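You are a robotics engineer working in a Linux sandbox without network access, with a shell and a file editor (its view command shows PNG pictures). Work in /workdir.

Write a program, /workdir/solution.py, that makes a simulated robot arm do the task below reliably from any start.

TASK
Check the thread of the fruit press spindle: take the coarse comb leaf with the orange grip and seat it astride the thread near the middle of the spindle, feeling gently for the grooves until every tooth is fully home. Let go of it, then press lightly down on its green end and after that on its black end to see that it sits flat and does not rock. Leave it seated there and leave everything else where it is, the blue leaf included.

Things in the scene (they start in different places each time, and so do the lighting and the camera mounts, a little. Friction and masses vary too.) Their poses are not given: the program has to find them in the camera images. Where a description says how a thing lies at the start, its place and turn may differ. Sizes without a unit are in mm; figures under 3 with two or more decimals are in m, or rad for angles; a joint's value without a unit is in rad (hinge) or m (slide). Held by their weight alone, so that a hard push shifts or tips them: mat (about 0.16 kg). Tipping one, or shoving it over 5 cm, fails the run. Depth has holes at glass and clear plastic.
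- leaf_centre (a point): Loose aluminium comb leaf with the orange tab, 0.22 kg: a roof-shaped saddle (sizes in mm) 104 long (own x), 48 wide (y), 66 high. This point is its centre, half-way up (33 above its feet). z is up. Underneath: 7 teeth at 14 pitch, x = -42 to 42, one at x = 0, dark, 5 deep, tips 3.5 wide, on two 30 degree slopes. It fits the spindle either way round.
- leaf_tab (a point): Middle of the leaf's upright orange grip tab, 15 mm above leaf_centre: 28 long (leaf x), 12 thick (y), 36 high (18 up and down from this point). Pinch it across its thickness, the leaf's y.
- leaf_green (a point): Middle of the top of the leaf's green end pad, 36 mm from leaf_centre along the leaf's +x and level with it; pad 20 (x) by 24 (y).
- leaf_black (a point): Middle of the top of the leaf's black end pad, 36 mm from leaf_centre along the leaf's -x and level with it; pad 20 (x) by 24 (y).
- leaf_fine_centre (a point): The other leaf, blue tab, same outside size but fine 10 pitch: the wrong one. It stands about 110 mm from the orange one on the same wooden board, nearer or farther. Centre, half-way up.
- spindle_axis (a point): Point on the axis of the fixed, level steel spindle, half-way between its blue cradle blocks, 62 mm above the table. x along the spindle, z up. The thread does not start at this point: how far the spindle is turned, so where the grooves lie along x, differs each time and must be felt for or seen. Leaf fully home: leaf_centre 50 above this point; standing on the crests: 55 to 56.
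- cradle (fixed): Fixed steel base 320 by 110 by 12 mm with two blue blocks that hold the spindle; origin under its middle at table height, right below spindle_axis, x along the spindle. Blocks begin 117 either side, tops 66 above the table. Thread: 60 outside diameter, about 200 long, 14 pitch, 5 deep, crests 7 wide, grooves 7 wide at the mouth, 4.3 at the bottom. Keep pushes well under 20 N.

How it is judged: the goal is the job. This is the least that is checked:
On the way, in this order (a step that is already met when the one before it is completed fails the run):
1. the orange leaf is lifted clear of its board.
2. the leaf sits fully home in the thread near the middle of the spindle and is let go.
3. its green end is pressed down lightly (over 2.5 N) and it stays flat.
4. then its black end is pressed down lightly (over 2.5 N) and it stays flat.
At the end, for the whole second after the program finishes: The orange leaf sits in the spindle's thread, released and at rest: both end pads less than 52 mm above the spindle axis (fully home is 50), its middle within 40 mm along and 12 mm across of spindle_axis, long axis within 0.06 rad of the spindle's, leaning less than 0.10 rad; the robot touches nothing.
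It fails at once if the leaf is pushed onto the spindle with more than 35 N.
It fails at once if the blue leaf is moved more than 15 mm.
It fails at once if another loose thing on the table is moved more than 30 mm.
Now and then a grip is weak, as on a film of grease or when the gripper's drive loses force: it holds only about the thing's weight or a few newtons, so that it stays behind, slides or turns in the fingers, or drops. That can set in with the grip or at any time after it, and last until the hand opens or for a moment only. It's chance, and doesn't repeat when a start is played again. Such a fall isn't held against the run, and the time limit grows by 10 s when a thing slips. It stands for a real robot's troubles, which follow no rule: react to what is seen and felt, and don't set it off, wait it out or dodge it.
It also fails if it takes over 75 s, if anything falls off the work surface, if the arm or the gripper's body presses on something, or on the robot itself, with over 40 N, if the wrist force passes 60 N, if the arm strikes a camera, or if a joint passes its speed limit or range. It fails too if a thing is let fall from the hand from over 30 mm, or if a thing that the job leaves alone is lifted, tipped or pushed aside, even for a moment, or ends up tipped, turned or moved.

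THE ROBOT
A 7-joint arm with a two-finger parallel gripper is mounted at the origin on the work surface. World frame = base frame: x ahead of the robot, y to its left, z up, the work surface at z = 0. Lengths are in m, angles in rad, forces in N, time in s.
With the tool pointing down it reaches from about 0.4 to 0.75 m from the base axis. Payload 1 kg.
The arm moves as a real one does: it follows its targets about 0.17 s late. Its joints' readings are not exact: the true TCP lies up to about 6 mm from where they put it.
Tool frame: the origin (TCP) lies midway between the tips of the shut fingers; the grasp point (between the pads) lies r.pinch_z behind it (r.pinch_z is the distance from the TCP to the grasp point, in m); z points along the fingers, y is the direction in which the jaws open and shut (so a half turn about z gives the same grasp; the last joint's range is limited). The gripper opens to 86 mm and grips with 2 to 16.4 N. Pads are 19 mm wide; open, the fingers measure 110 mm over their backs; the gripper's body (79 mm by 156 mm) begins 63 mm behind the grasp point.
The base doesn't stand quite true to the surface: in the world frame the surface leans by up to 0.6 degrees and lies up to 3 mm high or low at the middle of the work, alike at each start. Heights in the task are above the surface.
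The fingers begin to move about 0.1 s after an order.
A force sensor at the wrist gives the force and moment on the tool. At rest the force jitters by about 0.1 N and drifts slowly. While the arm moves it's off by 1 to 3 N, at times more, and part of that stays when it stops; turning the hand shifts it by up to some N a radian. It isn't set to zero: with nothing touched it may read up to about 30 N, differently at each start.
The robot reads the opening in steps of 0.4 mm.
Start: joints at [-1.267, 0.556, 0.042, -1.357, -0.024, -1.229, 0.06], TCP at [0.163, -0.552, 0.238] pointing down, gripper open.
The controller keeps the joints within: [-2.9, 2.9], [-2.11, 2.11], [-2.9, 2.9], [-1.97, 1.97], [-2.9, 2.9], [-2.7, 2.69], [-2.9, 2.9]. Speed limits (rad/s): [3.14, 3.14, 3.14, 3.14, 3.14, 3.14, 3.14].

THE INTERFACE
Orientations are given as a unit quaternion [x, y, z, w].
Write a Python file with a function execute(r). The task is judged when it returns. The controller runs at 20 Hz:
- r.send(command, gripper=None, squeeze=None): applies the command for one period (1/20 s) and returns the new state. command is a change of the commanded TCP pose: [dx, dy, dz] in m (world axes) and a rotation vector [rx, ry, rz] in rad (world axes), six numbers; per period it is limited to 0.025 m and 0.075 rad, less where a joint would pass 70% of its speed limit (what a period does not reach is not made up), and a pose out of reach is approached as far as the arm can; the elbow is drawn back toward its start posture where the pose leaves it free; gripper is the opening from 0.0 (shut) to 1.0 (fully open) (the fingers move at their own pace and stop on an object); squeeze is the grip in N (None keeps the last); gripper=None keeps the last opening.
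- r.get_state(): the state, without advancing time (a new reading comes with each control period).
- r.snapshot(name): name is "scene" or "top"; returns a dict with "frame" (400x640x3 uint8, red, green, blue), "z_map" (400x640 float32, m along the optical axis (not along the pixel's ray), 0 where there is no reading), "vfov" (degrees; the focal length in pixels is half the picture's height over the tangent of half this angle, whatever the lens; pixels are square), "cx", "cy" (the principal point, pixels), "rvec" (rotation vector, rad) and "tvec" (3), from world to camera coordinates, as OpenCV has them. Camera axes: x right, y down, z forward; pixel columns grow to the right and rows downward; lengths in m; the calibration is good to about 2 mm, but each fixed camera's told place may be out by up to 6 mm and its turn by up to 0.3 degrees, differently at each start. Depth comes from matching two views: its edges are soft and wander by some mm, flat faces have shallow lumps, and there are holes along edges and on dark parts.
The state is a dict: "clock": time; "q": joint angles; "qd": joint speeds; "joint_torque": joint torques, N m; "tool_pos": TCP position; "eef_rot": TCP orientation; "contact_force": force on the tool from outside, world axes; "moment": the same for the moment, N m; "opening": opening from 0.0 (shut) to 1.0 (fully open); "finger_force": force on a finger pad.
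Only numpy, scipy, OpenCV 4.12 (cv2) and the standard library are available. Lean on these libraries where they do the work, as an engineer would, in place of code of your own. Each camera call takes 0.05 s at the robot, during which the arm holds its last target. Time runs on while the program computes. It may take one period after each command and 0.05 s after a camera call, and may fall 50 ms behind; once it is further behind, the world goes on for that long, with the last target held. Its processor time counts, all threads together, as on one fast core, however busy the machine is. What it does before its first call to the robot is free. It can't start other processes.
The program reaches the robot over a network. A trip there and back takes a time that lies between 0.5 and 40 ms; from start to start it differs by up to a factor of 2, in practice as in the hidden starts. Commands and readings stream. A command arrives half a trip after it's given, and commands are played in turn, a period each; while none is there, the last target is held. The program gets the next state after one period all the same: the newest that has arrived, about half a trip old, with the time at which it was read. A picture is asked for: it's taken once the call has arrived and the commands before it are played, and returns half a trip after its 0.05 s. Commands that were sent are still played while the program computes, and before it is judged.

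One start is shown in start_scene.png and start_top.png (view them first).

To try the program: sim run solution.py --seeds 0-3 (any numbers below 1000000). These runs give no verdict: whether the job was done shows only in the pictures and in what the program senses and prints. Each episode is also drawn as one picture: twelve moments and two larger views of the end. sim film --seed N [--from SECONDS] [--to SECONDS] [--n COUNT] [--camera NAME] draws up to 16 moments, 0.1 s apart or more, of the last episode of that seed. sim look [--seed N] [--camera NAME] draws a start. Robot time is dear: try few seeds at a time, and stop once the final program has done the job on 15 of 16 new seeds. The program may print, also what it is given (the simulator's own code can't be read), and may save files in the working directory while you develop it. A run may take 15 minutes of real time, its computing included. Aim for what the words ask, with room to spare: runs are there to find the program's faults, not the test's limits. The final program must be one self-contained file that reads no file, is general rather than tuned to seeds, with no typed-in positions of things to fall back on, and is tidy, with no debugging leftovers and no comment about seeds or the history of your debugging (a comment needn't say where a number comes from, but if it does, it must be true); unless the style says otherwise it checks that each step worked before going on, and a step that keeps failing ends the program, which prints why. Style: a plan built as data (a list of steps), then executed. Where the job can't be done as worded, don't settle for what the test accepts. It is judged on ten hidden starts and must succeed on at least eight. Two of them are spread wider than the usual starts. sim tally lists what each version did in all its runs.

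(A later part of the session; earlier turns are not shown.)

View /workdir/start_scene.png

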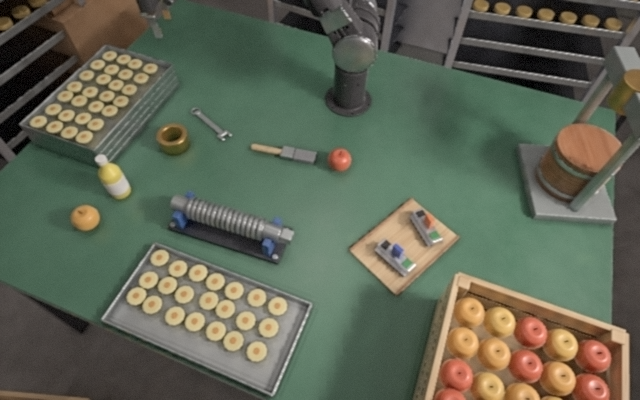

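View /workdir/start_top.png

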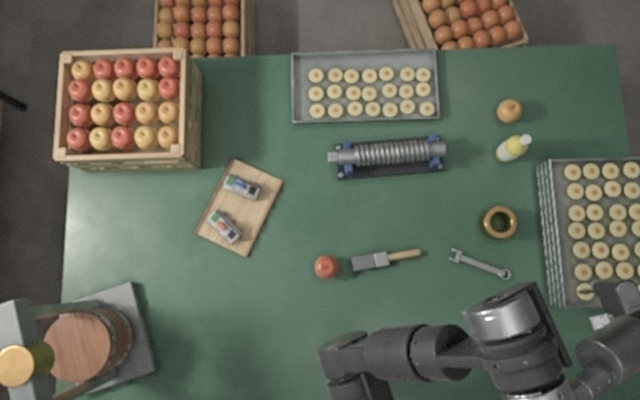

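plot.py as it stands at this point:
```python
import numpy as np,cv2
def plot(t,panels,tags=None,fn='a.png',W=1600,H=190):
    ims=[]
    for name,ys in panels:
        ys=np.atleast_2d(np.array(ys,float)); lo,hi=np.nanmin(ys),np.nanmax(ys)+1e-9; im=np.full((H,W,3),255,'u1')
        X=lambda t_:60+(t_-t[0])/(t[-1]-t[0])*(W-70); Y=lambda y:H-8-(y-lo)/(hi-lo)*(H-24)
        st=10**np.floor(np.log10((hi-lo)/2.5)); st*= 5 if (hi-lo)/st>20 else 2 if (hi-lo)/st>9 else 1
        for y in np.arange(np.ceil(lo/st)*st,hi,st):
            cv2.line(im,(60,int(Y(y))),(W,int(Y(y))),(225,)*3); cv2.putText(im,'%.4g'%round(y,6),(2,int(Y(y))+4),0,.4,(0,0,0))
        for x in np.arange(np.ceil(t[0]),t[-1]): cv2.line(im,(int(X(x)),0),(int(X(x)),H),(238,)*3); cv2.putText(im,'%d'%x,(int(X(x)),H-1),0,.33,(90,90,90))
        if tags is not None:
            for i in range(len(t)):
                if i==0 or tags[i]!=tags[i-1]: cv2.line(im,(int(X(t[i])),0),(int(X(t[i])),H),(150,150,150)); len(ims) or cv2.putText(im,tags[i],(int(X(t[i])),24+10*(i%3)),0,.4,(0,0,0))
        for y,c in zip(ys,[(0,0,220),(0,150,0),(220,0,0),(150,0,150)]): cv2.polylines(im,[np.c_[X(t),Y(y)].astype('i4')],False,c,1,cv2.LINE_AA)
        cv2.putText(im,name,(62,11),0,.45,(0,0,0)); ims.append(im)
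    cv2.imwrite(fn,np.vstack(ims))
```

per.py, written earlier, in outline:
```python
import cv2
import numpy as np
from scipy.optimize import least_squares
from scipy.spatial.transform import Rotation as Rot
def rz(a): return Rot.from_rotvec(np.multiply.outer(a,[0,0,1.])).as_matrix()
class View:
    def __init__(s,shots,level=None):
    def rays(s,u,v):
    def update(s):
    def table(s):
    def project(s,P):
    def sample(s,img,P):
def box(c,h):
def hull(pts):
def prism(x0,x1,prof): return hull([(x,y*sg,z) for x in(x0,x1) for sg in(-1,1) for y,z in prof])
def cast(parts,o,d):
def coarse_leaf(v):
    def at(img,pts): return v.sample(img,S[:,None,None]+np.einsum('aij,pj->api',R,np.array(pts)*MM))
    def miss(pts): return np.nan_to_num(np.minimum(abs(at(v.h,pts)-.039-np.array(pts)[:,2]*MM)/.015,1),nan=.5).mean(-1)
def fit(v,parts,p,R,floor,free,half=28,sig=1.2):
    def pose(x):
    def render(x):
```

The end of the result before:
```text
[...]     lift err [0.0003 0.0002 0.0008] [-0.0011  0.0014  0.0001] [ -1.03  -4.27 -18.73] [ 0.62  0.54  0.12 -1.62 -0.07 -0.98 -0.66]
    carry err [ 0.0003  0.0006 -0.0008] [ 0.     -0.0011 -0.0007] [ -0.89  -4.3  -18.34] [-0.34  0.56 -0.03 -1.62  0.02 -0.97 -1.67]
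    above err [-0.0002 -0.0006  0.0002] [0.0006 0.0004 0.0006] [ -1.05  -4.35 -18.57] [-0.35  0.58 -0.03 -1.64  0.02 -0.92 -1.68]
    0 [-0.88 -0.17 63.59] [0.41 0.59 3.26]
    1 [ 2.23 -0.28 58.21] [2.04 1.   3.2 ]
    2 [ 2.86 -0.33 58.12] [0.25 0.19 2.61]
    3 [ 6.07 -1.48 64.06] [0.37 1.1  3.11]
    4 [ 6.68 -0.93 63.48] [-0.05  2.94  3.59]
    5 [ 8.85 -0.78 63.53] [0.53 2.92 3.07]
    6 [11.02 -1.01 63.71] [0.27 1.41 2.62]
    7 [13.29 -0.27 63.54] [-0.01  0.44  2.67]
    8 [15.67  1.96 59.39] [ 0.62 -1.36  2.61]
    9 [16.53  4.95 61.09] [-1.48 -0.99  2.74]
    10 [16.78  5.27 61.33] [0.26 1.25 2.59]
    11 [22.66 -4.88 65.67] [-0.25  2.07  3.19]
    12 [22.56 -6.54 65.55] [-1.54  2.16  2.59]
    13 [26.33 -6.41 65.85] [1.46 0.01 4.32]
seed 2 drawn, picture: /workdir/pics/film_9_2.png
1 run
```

```bash
cd /workdir; cat > p2.py <<'E'
from plot import *; from per import *; import pickle
log,sh=pickle.load(open('logs/x2.pkl','rb'))
def P(i0,i1,fn):
    L=log[i0:i1]; t=np.array([l[2]['clock'] for l in L]); R=rz(1.293); g=lambda k:np.array([l[2][k] for l in L])
    p=(g('tool_pos')-g('tool_pos')[0])@R*1e3; c=np.array([l[1] for l in L]); c=(c-c[0])@R*1e3; f=(g('contact_force')-g('contact_force')[0])@R; m=(g('moment')-g('moment')[0])@R
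    rv=(Rot.from_quat(g('eef_rot'))*Rot.from_quat(g('eef_rot')[0]).inv()).as_rotvec()@R
    plot(t,[('x meas,cmd',[p[:,0],c[:,0]]),('y',[p[:,1],c[:,1]]),('z',[p[:,2],c[:,2]]),('F',f.T),('M',m.T),('rot',rv.T)],[l[0] for l in L],fn,H=230)
tags=[l[0] for l in log]
P(tags.index('t0')-5,None,'a.png')
rows=[]; pts=[]
for k in ['f%d'%i for i in range(6)]+['above']:
    row=[]
    for n in('scene','top'):
        v=View(sh[k][n],(np.eye(3),np.zeros(3))); s=sh[k]['s']; u,w=v.project(s['tool_pos']).astype(int)
        im=v.rgb[w-45:w+25,u-40:u+40,::-1].astype('u1'); 
        im=cv2.resize(im,None,fx=5,fy=5,interpolation=cv2.INTER_CUBIC); cv2.circle(im,(202,227),3,(0,0,255)); row+=[im]
        if n=='scene' and k!='above':
            Q=(v.P[v.ok]-s['tool_pos'])@Rot.from_quat(s['eef_rot']).as_matrix()*1e3; pts.append(Q[(abs(Q[:,:2]).max(1)<100)&(Q[:,2]<15)&(Q[:,2]>-170)])
    rows.append(np.hstack(row))
rows.append(rows[0]*0)
cv2.imwrite('c.png',np.vstack([np.hstack(rows[i:i+2]) for i in range(0,8,2)]))
im=np.full((1200,1600,3),255,'u1'); cols=[(0,0,255),(0,160,255),(0,160,0),(200,200,0),(255,0,0),(200,0,200)]
for g in range(0,1600,40): cv2.line(im,(g,0),(g,1200),(230,)*3 if g%400 else (150,)*3); cv2.line(im,(0,g),(1600,g),(230,)*3)
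for Q,c in zip(pts,cols):
    for q in Q:
        cv2.circle(im,(int(400+q[0]*4),int(680+q[2]*4)),1,c,-1); cv2.circle(im,(int(1200+q[1]*4),int(680+q[2]*4)),1,c,-1)
        if -115<q[2]<-80: cv2.circle(im,(int(1200+q[1]*4),int(1000+q[0]*4)),1,c,-1)
        if -30<q[2]: cv2.circle(im,(int(400+q[1]*4),int(1000+q[0]*4)),1,c,-1)
cv2.imwrite('b.png',im)
E
python3 p2.py
```

View /workdir/a.png

View /workdir/b.png

View /workdir/c.png

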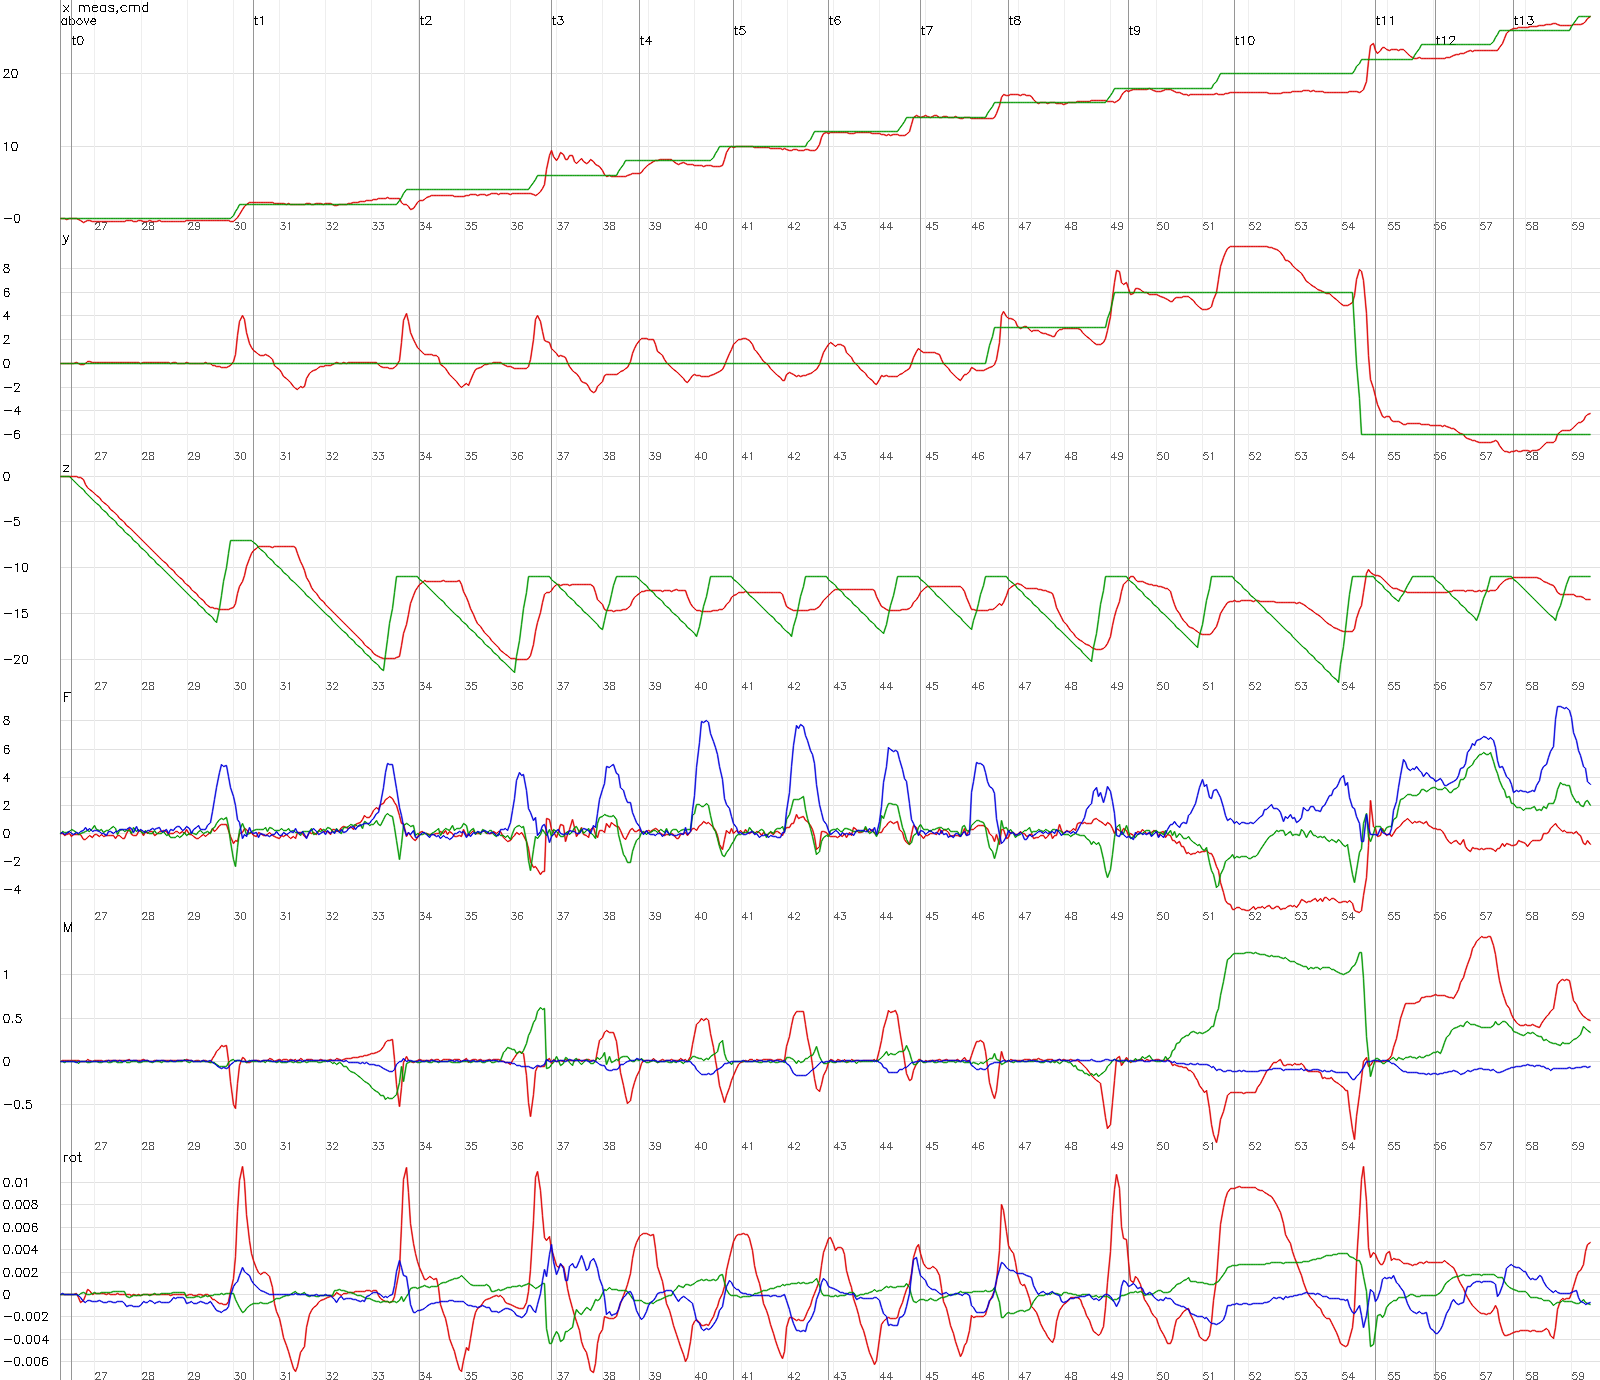

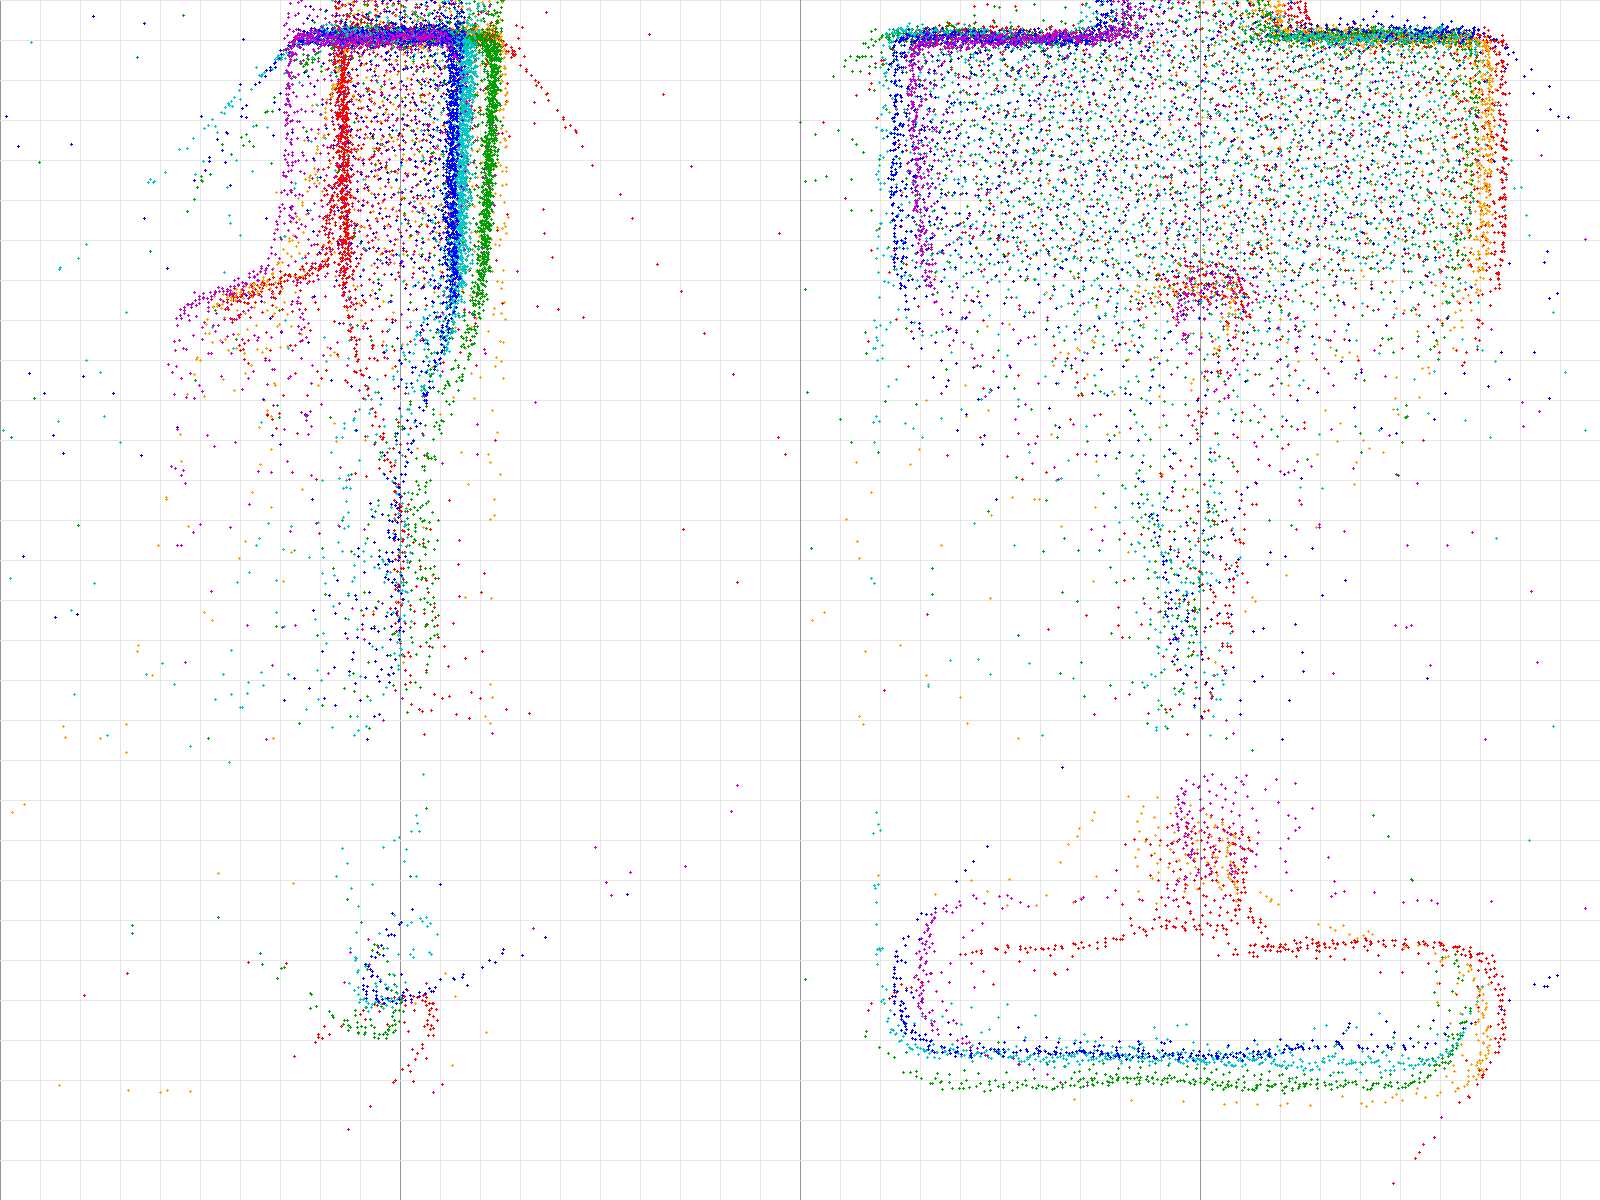

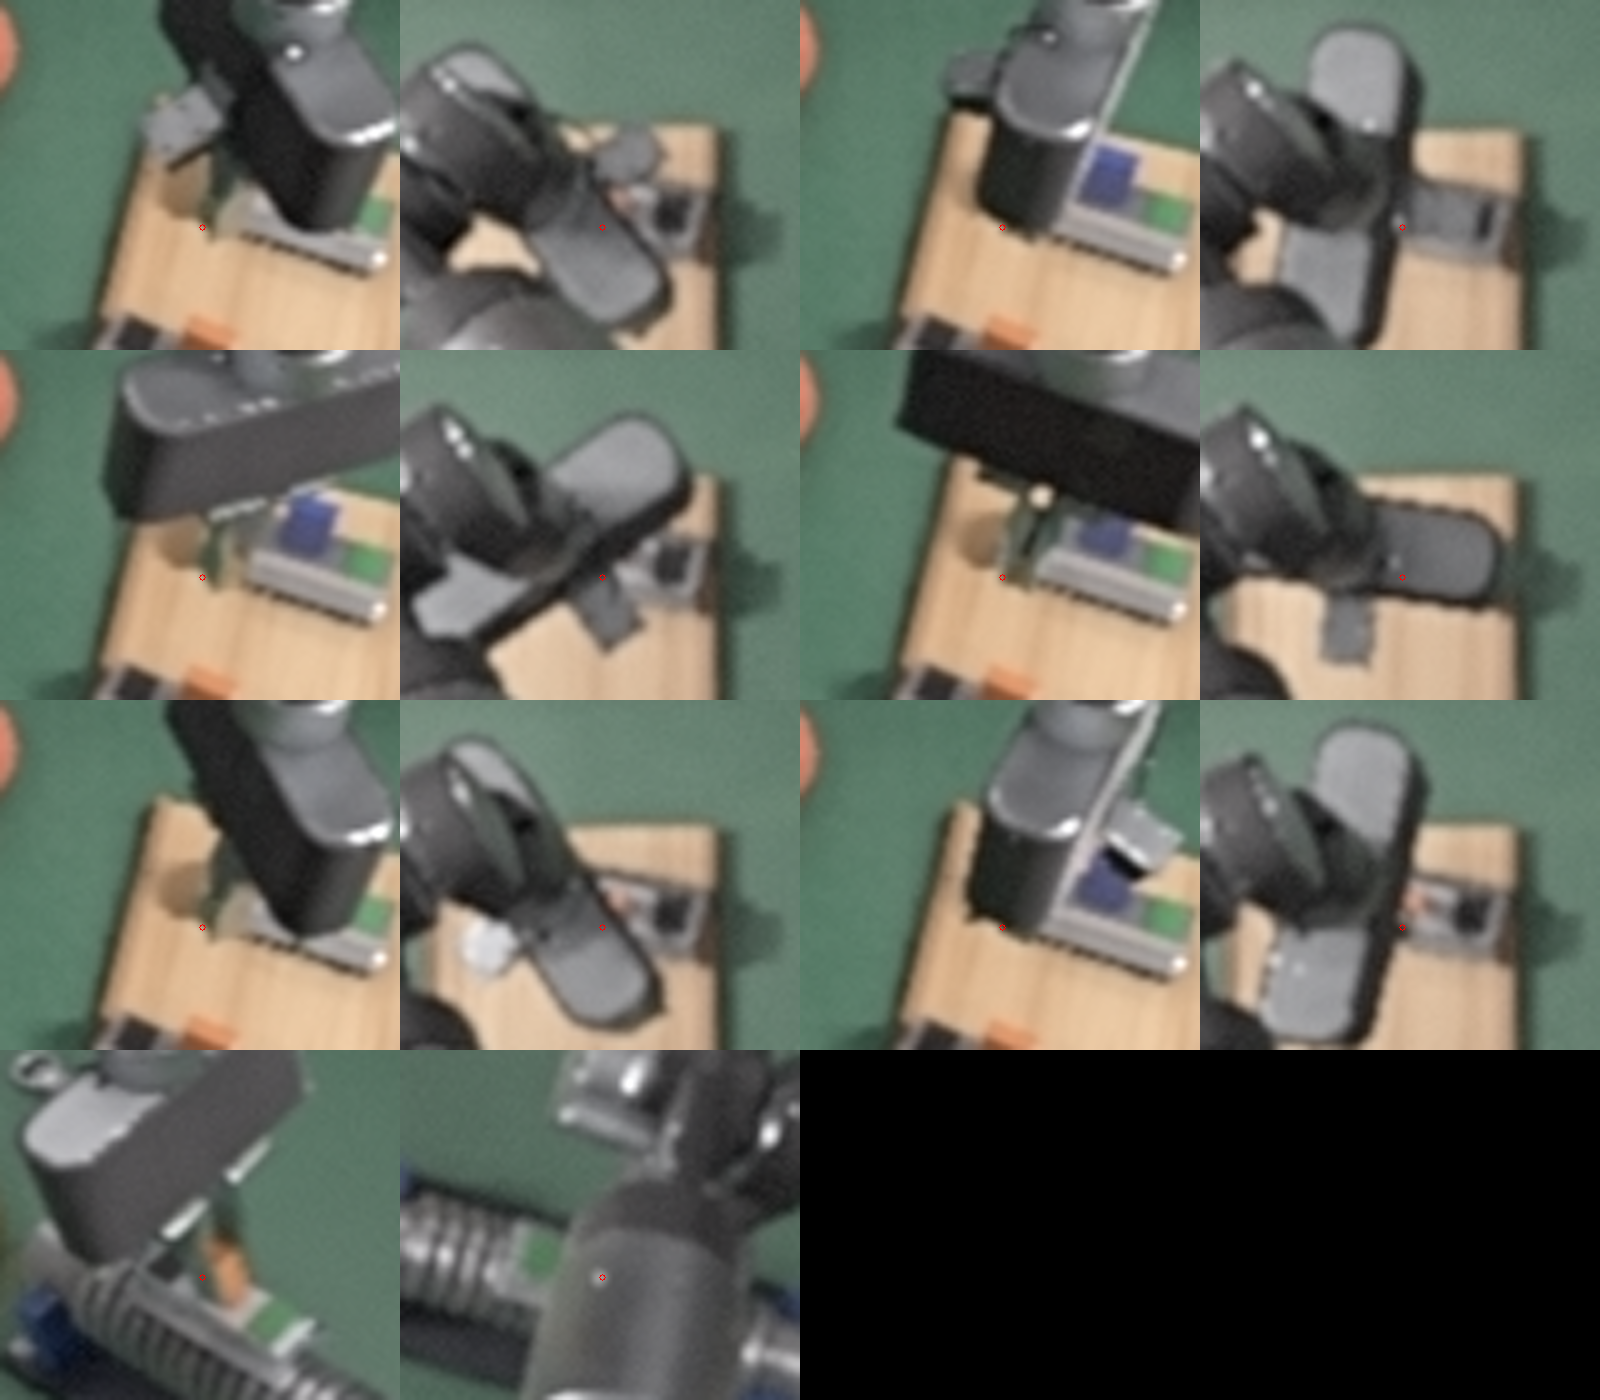

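```bash
cd /workdir; cat > p3.py <<'E'
from per import *; import pickle
np.set_printoptions(precision=3,suppress=True,linewidth=160)
log,sh=pickle.load(open('logs/x2.pkl','rb')); log1,sh1=pickle.load(open('logs/x1r.pkl','rb'))
D=[]
for k in ['f%d'%i for i in range(6)]:
    v=View(sh[k]['scene'],(np.eye(3),np.zeros(3))); s=sh[k]['s']; R=Rot.from_quat(s['eef_rot']).as_matrix()
    W=(v.P[v.ok]-s['tool_pos'])*1e3; Q=W@R; m=(abs(Q[:,0])<32)&(abs(Q[:,1])<90)&(abs(Q[:,1])>28)&(Q[:,2]<-100)&(Q[:,2]>-170); D.append((W[m],R))
def sdf(Q,a,b,r,top,tap,x0):
    t=tap*(Q[:,2]+130); d=np.c_[abs(Q[:,0]-x0)-a+r+t,abs(Q[:,1])-b+r+t]; e=np.linalg.norm(np.maximum(d,0),axis=1)+np.minimum(d.max(1),0)-r
    return np.maximum(e,top-Q[:,2])
s=least_squares(lambda x:np.concatenate([sdf((W-x[:3])@R,*x[3:]) for W,R in D]),[0,0,0,20,75,15,-161,0,0],loss='cauchy',f_scale=1)
print(s.x,np.median(abs(s.fun)))
for W,R in D: print(least_squares(lambda x:sdf((W-x)@R,*s.x[3:]),[0,0,0],loss='cauchy').x)
S=[l[2] for l in log+log1]; p=np.array([x['tool_pos'] for x in S]); q=np.array([x['q'] for x in S]); zt=Rot.from_quat([x['eef_rot'] for x in S]).as_matrix()[:,:,2]
def f(x):
    w=p-zt*x[0]-[0,0,x[1]]; return (w**2).sum(1)-x[2]-x[3]*np.cos(q[:,3]+x[4])
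s=least_squares(f,[.3,.3,.4,.3,0]); print(s.x,s.fun.std())
x=s.x
for z in(.04,.09,.115,.16): print(z,np.sqrt(x[2]+x[3]*np.cos(-1.97+x[4])-(z+x[0]-x[1])**2))
for k in range(6):
    d=pickle.load(open('data/g%02d.pkl'%k,'rb')); v=View(d['top']); P=v.P[v.ok]
    c=P[(P[:,2]>.1)&(P[:,1]>.2)&(P[:,0]>.5)]; b=P[(P[:,2]>.1)&(P[:,1]<-.1)&(P[:,1]>-.5)&(P[:,0]>.4)]
    print('crate',np.percentile(c,1,axis=0),np.percentile(c,99,axis=0),'bottle',b[b[:,2].argmax()])
E
python3 p3.py
```

```text
[ -3.576   6.735  92.141  22.79   77.49   17.2   -68.725   0.021  -0.426] 0.7882562020176191
[-4.231  5.966 92.324]
[-3.243  6.565 91.899]
[-3.2    7.404 92.406]
[ -0.362   7.412 264.689]
[-3.711  6.73  91.945]
[-3.345  6.498 91.558]
[ 1.118  1.127  0.335  0.37  -0.032] 0.013011778782021793
0.04 0.42376516021695404
0.09 0.4170834031912737
0.115 0.4114296930455695
0.16 0.39710562965424456
crate [0.59  0.445 0.103] [0.9   0.794 0.165] bottle [ 0.585 -0.485  0.152]
crate [0.591 0.444 0.103] [0.903 0.794 0.165] bottle [ 0.517 -0.475  0.151]
crate [0.586 0.441 0.103] [0.897 0.79  0.165] bottle [ 0.619 -0.5    0.151]
crate [0.579 0.453 0.103] [0.89  0.802 0.165] bottle [ 0.615 -0.449  0.153]
crate [0.586 0.446 0.103] [0.896 0.797 0.165] bottle [ 0.549 -0.432  0.154]
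crate [0.586 0.443 0.103] [0.898 0.792 0.165] bottle [ 0.563 -0.426  0.151]
```

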